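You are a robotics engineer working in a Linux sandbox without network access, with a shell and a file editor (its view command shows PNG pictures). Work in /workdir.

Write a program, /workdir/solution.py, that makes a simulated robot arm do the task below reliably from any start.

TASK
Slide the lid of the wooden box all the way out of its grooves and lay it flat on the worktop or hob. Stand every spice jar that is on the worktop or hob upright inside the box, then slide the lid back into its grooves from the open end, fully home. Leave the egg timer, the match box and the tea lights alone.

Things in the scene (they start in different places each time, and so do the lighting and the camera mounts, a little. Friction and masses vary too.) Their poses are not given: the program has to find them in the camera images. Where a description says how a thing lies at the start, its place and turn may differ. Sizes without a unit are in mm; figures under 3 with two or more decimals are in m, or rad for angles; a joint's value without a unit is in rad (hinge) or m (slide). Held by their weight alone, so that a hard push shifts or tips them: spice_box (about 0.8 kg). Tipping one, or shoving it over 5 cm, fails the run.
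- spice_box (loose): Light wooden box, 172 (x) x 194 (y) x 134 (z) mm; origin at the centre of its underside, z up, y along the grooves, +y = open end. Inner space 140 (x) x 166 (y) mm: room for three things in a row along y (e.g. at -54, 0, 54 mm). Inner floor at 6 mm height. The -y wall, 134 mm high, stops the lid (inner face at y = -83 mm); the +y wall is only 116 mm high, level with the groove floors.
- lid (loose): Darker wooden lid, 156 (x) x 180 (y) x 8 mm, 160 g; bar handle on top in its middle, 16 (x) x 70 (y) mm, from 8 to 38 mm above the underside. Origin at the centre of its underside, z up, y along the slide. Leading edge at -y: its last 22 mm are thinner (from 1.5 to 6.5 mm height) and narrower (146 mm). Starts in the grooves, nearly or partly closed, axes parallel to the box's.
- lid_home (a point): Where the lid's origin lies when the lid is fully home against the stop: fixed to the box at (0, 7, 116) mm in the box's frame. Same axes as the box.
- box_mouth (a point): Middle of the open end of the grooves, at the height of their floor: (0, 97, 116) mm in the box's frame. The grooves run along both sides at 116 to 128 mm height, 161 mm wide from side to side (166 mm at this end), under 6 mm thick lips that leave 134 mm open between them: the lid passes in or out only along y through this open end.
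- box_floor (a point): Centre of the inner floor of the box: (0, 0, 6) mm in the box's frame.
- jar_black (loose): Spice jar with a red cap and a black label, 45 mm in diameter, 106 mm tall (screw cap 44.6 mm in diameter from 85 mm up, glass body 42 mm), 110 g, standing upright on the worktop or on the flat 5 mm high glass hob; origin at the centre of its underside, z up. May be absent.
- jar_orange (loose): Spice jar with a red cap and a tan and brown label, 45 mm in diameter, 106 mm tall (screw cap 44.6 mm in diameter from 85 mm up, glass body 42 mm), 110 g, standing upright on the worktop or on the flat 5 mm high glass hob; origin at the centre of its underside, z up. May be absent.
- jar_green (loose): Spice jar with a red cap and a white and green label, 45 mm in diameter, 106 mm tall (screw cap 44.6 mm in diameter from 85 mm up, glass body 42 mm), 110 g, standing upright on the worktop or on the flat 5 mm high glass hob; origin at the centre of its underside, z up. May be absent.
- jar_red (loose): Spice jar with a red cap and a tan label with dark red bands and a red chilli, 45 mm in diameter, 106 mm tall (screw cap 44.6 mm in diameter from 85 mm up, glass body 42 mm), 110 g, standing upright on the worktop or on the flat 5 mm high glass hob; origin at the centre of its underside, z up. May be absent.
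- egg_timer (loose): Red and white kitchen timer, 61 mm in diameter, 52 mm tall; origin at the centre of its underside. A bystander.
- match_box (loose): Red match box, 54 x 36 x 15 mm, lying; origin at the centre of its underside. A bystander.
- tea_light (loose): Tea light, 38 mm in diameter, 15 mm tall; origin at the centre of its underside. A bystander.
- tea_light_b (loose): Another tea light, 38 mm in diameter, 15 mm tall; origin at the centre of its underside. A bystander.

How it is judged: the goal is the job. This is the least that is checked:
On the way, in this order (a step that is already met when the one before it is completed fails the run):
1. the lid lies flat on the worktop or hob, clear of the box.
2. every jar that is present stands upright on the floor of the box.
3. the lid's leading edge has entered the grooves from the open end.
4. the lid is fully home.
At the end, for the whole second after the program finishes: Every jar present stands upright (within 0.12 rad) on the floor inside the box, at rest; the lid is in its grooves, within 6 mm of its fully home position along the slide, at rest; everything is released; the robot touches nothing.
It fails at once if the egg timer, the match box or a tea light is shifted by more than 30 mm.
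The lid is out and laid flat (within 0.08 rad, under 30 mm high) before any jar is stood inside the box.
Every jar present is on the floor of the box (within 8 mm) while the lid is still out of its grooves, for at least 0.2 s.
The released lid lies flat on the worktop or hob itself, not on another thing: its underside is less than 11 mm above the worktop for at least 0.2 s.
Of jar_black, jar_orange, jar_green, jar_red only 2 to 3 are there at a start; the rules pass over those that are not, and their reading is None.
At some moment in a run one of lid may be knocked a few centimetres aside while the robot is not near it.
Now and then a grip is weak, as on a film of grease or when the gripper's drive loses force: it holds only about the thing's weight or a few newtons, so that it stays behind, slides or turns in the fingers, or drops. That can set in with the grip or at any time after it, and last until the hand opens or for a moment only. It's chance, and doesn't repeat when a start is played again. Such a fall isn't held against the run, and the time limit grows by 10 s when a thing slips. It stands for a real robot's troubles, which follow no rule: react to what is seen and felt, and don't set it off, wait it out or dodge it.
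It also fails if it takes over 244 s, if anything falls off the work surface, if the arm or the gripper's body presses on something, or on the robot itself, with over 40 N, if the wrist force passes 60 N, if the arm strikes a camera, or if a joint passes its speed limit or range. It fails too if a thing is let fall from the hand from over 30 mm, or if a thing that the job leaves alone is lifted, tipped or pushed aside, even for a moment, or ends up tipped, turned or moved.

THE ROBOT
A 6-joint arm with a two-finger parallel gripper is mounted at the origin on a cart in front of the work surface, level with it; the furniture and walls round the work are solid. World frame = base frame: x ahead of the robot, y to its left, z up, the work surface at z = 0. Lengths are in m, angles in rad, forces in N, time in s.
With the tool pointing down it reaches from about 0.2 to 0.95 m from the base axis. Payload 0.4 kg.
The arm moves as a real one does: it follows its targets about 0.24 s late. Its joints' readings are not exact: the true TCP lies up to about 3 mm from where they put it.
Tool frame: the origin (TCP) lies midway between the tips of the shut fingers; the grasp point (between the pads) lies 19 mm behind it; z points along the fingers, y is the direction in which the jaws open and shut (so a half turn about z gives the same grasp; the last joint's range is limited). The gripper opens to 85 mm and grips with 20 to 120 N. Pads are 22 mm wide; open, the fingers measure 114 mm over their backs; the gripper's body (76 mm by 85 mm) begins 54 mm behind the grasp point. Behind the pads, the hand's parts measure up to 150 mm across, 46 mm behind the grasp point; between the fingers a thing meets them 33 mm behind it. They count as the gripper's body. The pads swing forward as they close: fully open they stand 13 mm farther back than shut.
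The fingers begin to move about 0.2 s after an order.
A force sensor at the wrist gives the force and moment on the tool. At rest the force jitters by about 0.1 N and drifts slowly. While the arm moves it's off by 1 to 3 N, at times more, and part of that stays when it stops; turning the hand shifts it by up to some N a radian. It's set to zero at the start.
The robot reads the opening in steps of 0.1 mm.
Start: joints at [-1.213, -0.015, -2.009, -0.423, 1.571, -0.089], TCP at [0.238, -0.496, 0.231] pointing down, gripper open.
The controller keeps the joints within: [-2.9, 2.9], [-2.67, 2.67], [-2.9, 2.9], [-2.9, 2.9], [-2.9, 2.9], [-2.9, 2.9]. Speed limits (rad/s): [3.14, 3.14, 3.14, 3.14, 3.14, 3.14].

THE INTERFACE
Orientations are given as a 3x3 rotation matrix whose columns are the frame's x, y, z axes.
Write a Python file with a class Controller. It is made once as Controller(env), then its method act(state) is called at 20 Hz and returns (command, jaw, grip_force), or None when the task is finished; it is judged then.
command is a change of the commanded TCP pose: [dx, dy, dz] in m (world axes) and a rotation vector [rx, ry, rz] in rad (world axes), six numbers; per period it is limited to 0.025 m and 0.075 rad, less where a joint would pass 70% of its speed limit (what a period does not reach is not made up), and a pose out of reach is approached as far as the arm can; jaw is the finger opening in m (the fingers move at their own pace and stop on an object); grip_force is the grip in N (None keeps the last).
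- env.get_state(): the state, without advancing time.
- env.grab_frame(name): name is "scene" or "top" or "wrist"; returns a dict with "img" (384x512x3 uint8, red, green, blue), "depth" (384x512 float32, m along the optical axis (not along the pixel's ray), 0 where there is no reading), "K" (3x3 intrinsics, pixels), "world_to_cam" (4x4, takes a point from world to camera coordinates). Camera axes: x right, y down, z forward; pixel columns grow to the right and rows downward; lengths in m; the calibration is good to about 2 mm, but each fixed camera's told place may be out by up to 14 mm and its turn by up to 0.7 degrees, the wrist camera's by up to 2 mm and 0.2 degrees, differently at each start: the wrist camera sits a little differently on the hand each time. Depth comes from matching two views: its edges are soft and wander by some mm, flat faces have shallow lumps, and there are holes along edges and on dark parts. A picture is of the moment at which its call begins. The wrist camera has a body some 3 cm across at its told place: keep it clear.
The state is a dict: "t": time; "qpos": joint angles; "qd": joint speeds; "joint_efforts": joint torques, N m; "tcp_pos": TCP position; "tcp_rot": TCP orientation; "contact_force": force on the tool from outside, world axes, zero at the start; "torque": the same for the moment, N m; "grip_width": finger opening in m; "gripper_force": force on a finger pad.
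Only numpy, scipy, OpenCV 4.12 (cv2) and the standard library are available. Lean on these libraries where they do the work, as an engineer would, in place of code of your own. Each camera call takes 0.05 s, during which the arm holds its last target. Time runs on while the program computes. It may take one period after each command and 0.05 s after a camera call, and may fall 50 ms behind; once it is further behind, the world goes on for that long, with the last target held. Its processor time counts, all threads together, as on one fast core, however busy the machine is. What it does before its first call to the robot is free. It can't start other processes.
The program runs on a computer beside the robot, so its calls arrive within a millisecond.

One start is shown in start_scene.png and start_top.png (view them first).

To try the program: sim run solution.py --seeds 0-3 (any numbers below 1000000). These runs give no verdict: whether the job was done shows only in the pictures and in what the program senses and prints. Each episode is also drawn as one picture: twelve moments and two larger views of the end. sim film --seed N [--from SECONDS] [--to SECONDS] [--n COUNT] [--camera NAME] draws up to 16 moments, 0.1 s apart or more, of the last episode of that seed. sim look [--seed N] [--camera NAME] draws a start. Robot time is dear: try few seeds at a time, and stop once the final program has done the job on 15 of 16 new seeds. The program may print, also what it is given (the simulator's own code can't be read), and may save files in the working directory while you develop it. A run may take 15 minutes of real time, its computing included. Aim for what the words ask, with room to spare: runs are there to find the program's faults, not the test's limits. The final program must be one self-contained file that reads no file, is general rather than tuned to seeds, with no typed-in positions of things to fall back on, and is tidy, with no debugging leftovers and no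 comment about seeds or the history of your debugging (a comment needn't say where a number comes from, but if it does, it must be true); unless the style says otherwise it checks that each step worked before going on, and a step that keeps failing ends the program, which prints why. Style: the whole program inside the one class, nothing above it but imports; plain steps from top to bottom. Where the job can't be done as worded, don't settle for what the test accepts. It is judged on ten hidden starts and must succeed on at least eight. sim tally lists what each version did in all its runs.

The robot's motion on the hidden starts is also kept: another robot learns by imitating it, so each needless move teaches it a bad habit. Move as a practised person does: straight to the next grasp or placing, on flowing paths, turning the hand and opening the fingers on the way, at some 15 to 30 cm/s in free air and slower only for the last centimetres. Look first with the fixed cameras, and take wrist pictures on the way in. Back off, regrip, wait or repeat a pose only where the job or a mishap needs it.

View /workdir/start_scene.png

View /workdir/start_top.png

```bash
cd /workdir; ls -la; sim --help; nproc; python3 -c "import numpy, scipy, cv2; print(numpy.__version__, scipy.__version__, cv2.__version__)"; python3 -c "import matplotlib"
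```

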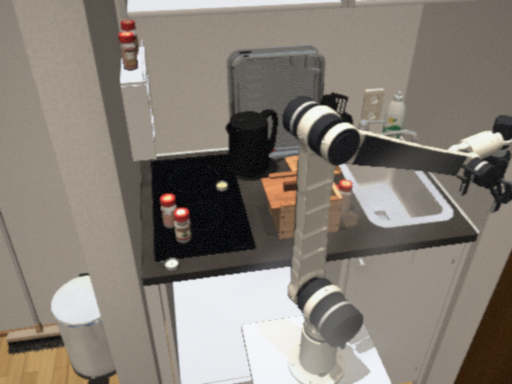

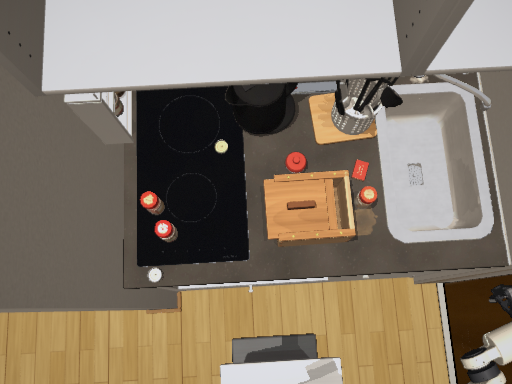

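```text
total 504
drwxr-xr-x  3 agent agent   4096 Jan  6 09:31 .
drwxr-xr-x 23 root  root    4096 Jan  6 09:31 ..
drwxr-xr-x  2 agent agent   4096 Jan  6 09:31 pics
-rw-r--r--  1 agent agent 294513 Jan  1  1970 start_scene.png
-rw-r--r--  1 agent agent 208681 Jan  1  1970 start_top.png
usage: sim [-h] {run,look,film,tally} ...

positional arguments:
  {run,look,film,tally}

options:
  -h, --help            show this help message and exit
4
2.3.5 1.16.1 4.12.0
Traceback (most recent call last):
  File "<string>", line 1, in <module>
    import matplotlib
ModuleNotFoundError: No module named 'matplotlib'
```

```bash
cd /workdir; for c in run look film tally; do sim $c --help; done; ls pics; sim tally
```

```text
usage: sim run [-h] [--seeds SEEDS] [--film] program

positional arguments:
  program

options:
  -h, --help     show this help message and exit
  --seeds SEEDS
  --film
usage: sim look [-h] [--seed SEED] [--camera CAMERA]

options:
  -h, --help       show this help message and exit
  --seed SEED
  --camera CAMERA
usage: sim film [-h] [--seed SEED] [--from START] [--to STOP] [--n N]
                [--camera CAMERA]

options:
  -h, --help       show this help message and exit
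  --seed SEED
  --from START
  --to STOP
  --n N
  --camera CAMERA
usage: sim tally [-h] [program]

positional arguments:
  program

options:
  -h, --help  show this help message and exit
no runs yet
```

```bash
cd /workdir; mkdir -p data; cat > probe.py <<'E'
import numpy as np, pickle, os, time
class Controller:
    def __init__(s, env):
        s.env=env
        d={n:env.grab_frame(n) for n in ("scene","top","wrist")}
        d['top2']=env.grab_frame('top')
        d['state']=env.get_state()
        k=len(os.listdir('data'))
        pickle.dump(d,open(f'data/p{k}.pkl','wb'))
        print(k,d['state'])
        for n in ("scene","top","wrist"): print(n,d[n]['K'],np.linalg.inv(d[n]['world_to_cam']).round(3))
    def act(s,st): return None
E
time sim run probe.py --seeds 0-0; ls pics data
```

```text
seed 0: ran (1.5 s)
  peaks (forces smoothed over 0.04 s; joint_speed as a share of its limit): {'wrist_N': 0.02, 'joint_speed': 0.0}
  printed:
    0 {'t': 0.2, 'qpos': array([-1.21316539, -0.01509459, -2.01222276, -0.41891863,  1.57060327,
           -0.08919847]), 'qd': array([-1.18072126e-03, -1.03584150e-04,  3.89101373e-04,  4.77795446e-04,
           -9.07027670e-04, -7.30739609e-05]), 'joint_efforts': array([ 1.11357619e-02, -1.68955112e+01,  1.35994640e+01, -2.81445720e+00,
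            8.58244358e-03, -1.59061633e-02]), 'tcp_pos': array([ 0.23684524, -0.49395234,  0.22871757]), 'tcp_rot': array([[ 4.32098778e-01, -9.01822012e-01, -2.77586092e-03],
           [-9.01795915e-01, -4.32107441e-01,  6.87653176e-03],
           [-7.40087786e-03, -4.68080933e-04, -9.99972504e-01]]), 'contact_force': array([-0.12124429, -0.03555603, -0.12828974]), 'torque': array([-0.003311  ,  0.00205189, -0.00318504]), 'gripper_force': 0.0, 'grip_width': 0.085384}
    scene [[498.64725241   0.         259.86024093]
     [  0.         498.64725241 194.57839435]
     [  0.           0.           1.        ]] [[-0.227 -0.59   0.775 -0.678]
     [-0.974  0.161 -0.162  0.266]
     [-0.029 -0.791 -0.611  1.058]
     [ 0.     0.     0.     1.   ]]
    top [[502.20674032   0.         264.40033839]
     [  0.         502.20674032 192.65016218]
     [  0.           0.           1.        ]] [[-0.01  -0.978  0.211  0.317]
     [-1.     0.01  -0.003  0.047]
     [ 0.    -0.211 -0.978  1.382]
     [ 0.     0.     0.     1.   ]]
    wrist [[264.41838684   0.         257.64071102]
     [  0.         264.41838684 191.79642846]
     [  0.           0.           1.        ]] [[-0.902 -0.414 -0.119  0.264]
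     [-0.431  0.867  0.249 -0.557]
     [ 0.001  0.276 -0.961  0.371]
     [ 0.     0.     0.     1.   ]]
1 run
data:
p0.pkl

pics:

real	0m5.495s
user	0m0.027s
sys	0m0.000s
```

```bash
cd /workdir; sim run probe.py --seeds 1-11 | grep -v '^ ' ; ls . pics data; cat > v.py <<'E'
import pickle,cv2,numpy as np
for n in ('top','scene'):
  ims=[pickle.load(open(f'data/p{k}.pkl','rb'))[n]['img'][:,:,::-1] for k in range(12)]
  cv2.imwrite(f'm_{n}.png',np.vstack([np.hstack(ims[i*3:i*3+3]) for i in range(4)]))
E
python3 v.py
```

```text
seed 1: ran (1.5 s)
seed 2: ran (1.5 s)
seed 3: ran (1.5 s)
seed 4: ran (1.5 s)
seed 5: ran (1.5 s)
seed 6: ran (1.5 s)
seed 7: ran (1.5 s)
seed 8: ran (1.5 s)
seed 9: ran (1.5 s)
seed 10: ran (1.5 s)
seed 11: ran (1.5 s)
11 run
.:
data
pics
probe.py
start_scene.png
start_top.png

data:
p0.pkl
p1.pkl
p10.pkl
p11.pkl
p2.pkl
p3.pkl
p4.pkl
p5.pkl
p6.pkl
p7.pkl
p8.pkl
p9.pkl

pics:
```

View /workdir/m_top.png

View /workdir/m_scene.png

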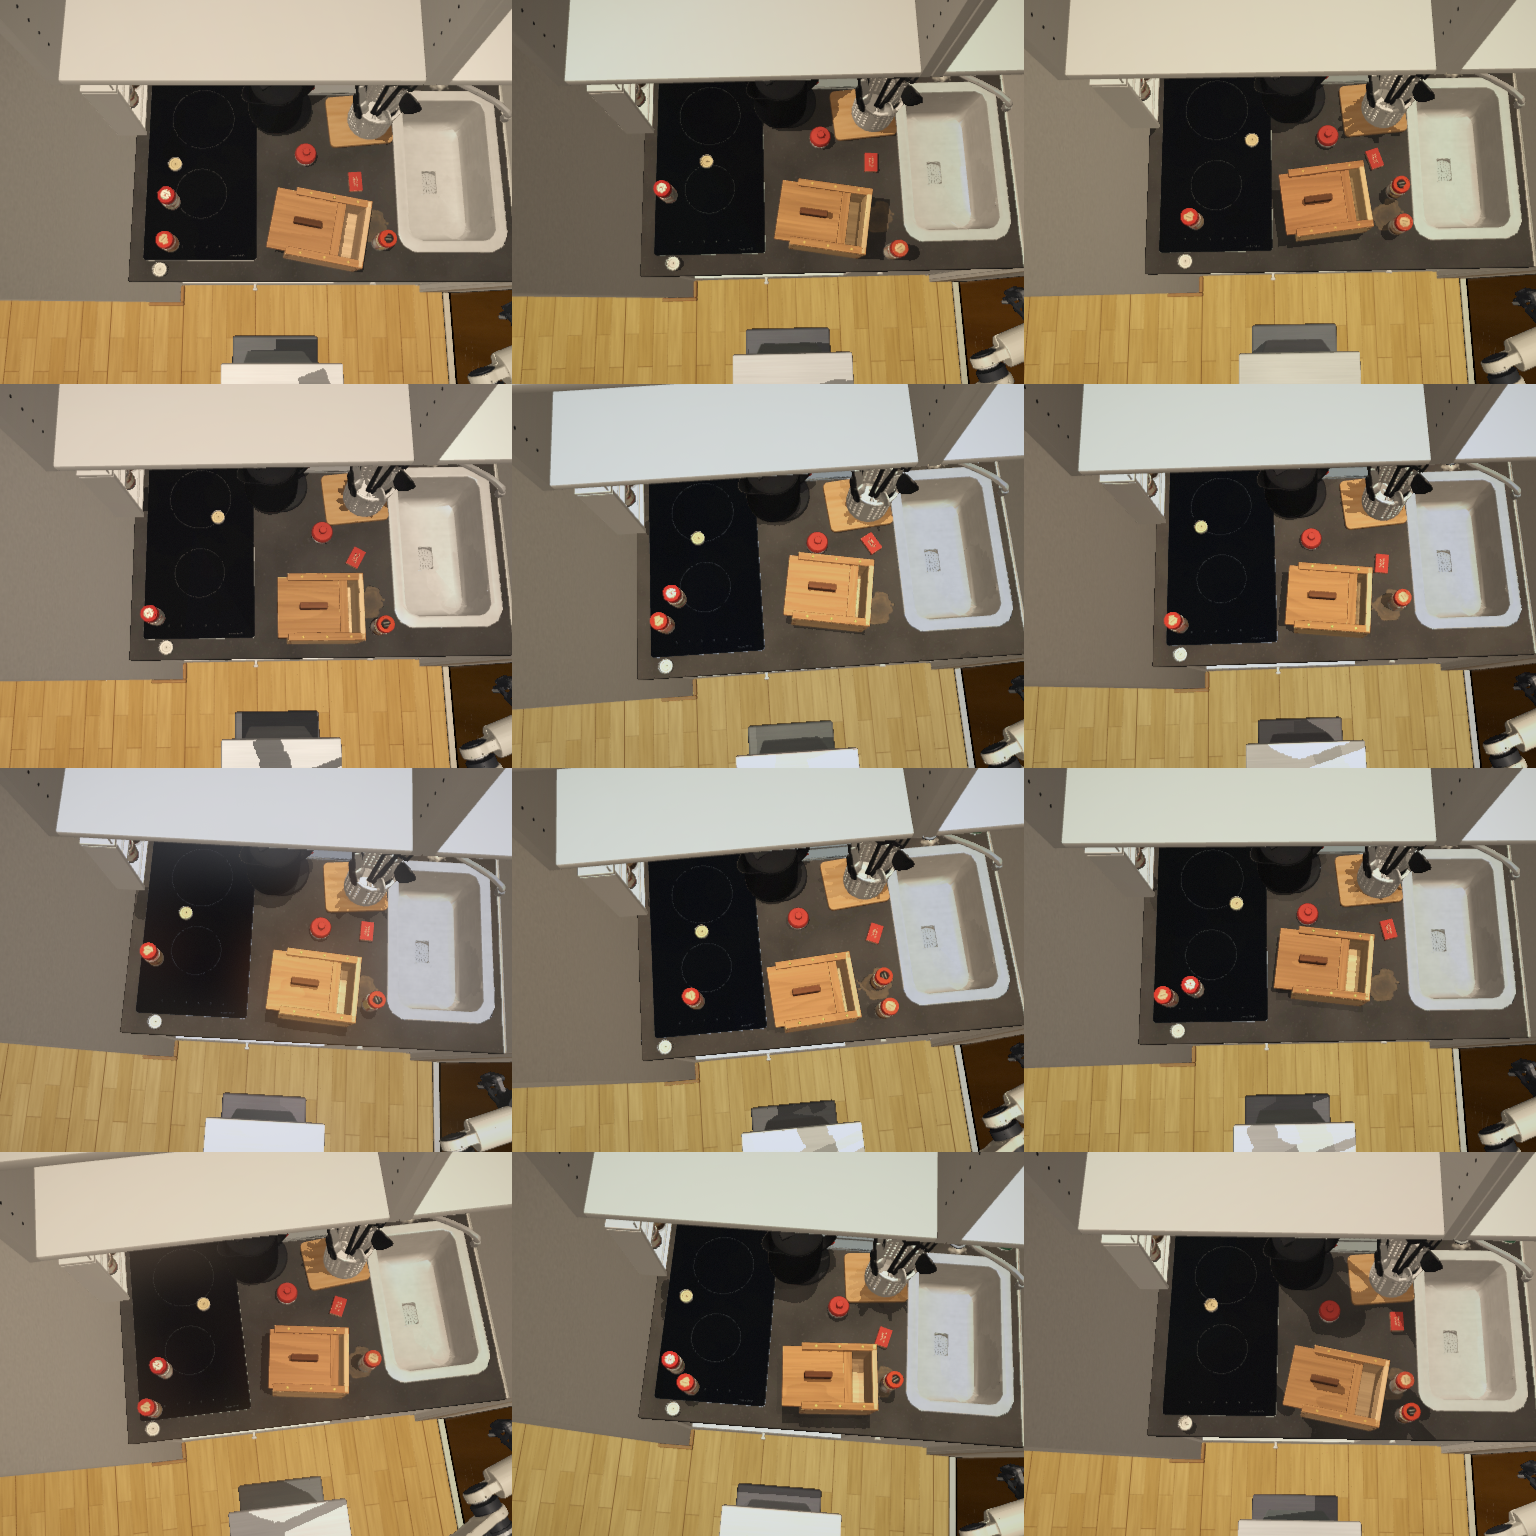

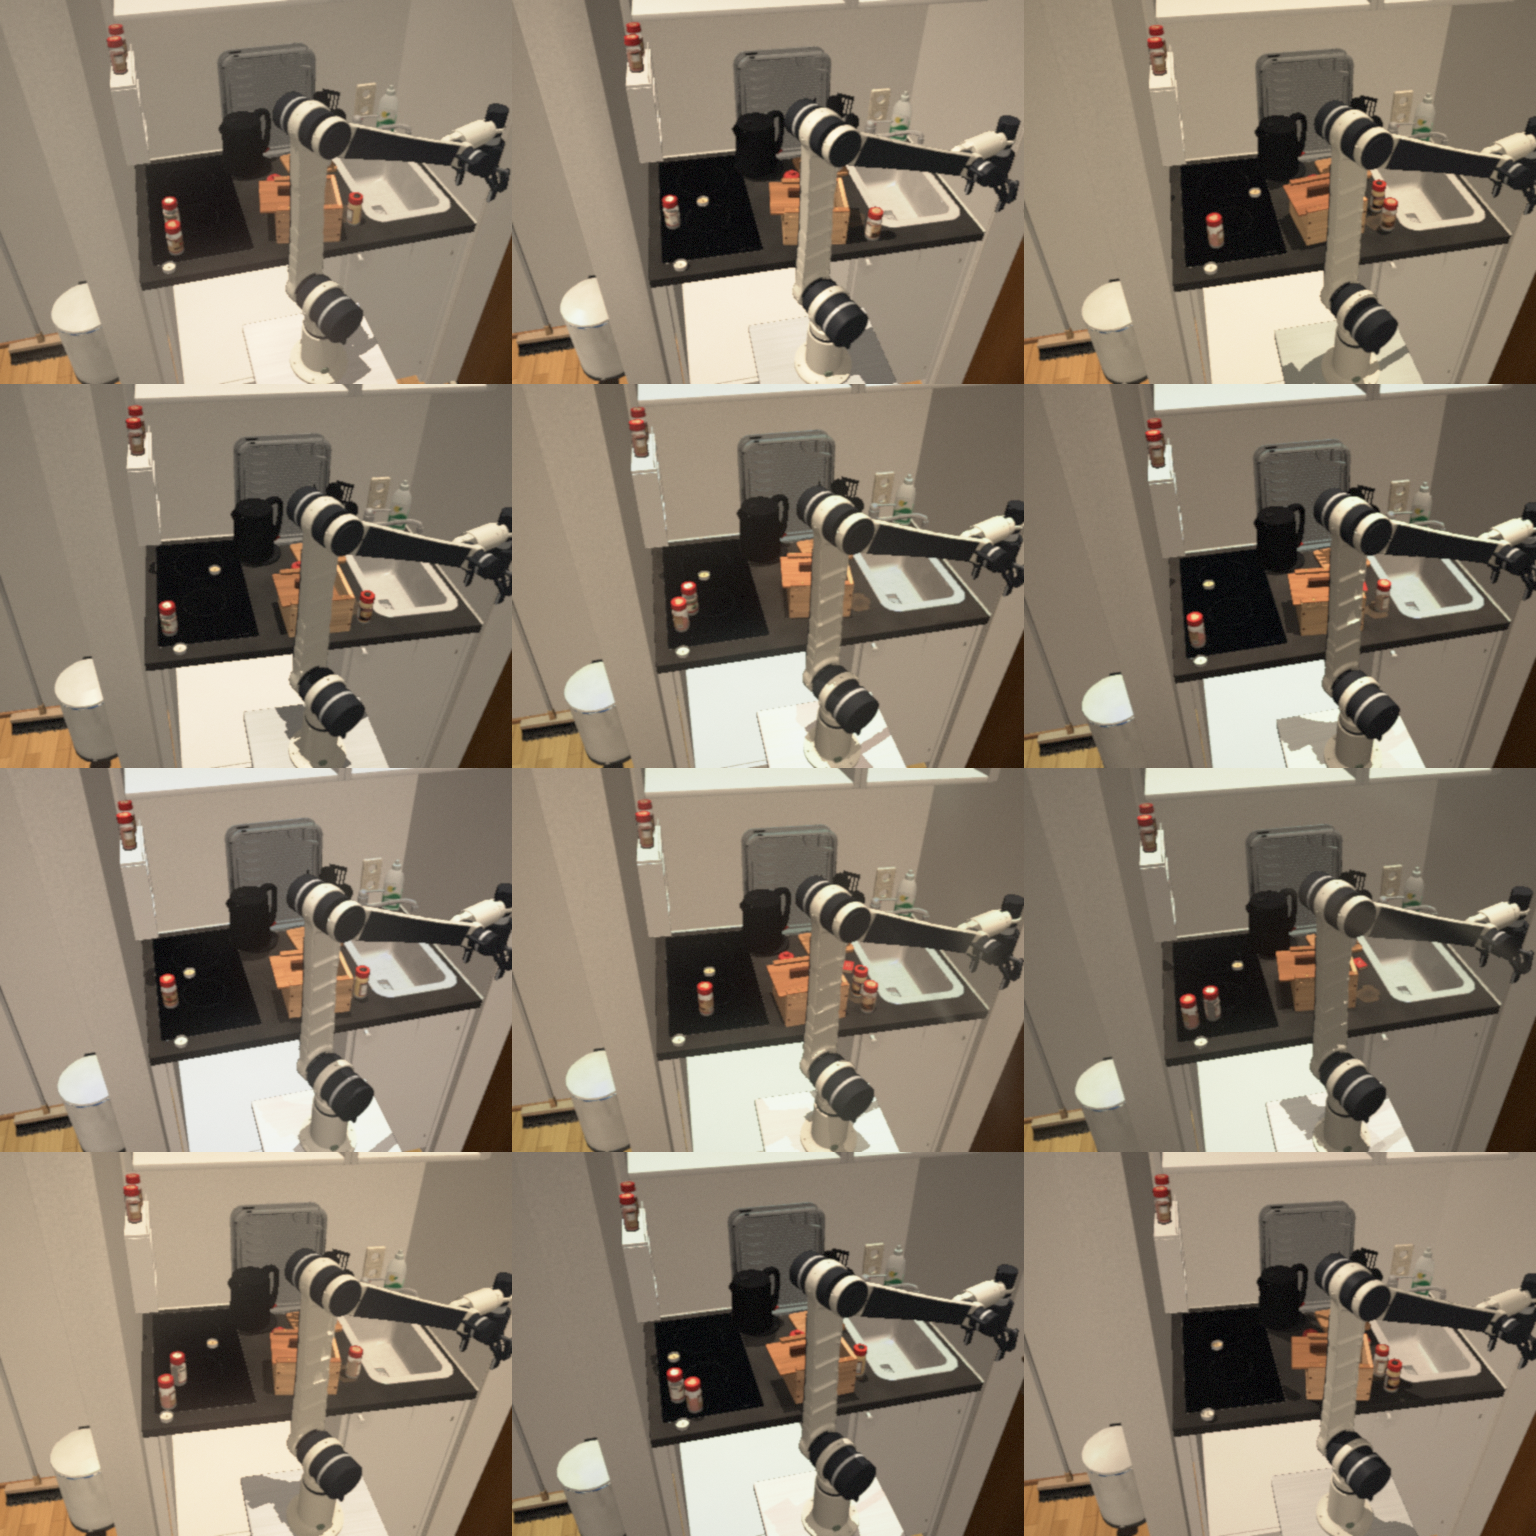

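```bash
cd /workdir; cat > u.py <<'E'
import pickle,cv2,numpy as np
def cloud(f):
    d=f['depth'];K=f['K'];v,u=np.indices(d.shape)
    p=np.stack([(u-K[0,2])/K[0,0]*d,(v-K[1,2])/K[1,1]*d,d],-1)
    T=np.linalg.inv(f['world_to_cam'])
    return p@T[:3,:3].T+T[:3,3], d>0
def hm(f,lo=-.02,hi=.18):
    P,ok=cloud(f)
    c=cv2.applyColorMap(np.clip((P[...,2]-lo)/(hi-lo)*255,0,255).astype(np.uint8),cv2.COLORMAP_TURBO);c[~ok]=0
    return c
def load(k): return pickle.load(open(f'data/p{k}.pkl','rb'))
E
cat > v.py <<'E'
from u import *
r=[]
for k in (0,7):
  f=load(k)['top']
  r.append(np.hstack([cv2.resize(a[60:300,100:460],None,fx=2.5,fy=2.5,interpolation=cv2.INTER_NEAREST) for a in (f['img'][:,:,::-1],hm(f))]))
cv2.imwrite('a.png',np.vstack(r))
d=load(0)
# plan view of all points
im=np.zeros((1000,1400,3),np.uint8)
P=np.vstack([cloud(d[n])[0][cloud(d[n])[1]] for n in('top','scene','wrist')])
P=P[(P[:,2]>-.03)&(P[:,2]<1)];P=P[np.argsort(P[:,2])]
for p in P:
  cv2.circle(im,(int(700-p[1]*800),int(900-p[0]*800)),1,cv2.applyColorMap(np.uint8([[np.clip(p[2]/.8*255,0,255)]]),cv2.COLORMAP_TURBO)[0,0].tolist(),-1)
for x in np.arange(-.1,1.1,.1): cv2.line(im,(0,int(900-x*800)),(1400,int(900-x*800)),(90,90,90));cv2.putText(im,f'{x:.1f}',(0,int(900-x*800)),0,.5,(255,255,255))
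for y in np.arange(-.8,.9,.1): cv2.line(im,(int(700-y*800),0),(int(700-y*800),1000),(90,90,90));cv2.putText(im,f'{y:.1f}',(int(700-y*800),15),0,.5,(255,255,255))
cv2.imwrite('b.png',im)
cv2.imwrite('c.png',np.hstack([d['wrist']['img'][:,:,::-1],hm(d['wrist'],-.9,.4),hm(d['scene'],0,.8)]))
s=d['state'];T=np.eye(4);T[:3,:3]=s['tcp_rot'];T[:3,3]=s['tcp_pos']
print((np.linalg.inv(T)@np.linalg.inv(d['wrist']['world_to_cam'])).round(4))
E
python3 v.py
```

View /workdir/a.png

View /workdir/b.png

View /workdir/c.png

```text
[[-1.100e-03 -9.633e-01 -2.686e-01  6.780e-02]
 [ 1.000e+00 -1.400e-03  7.000e-04  2.500e-03]
 [-1.100e-03 -2.686e-01  9.633e-01 -1.423e-01]
 [ 0.000e+00  0.000e+00  0.000e+00  1.000e+00]]
```

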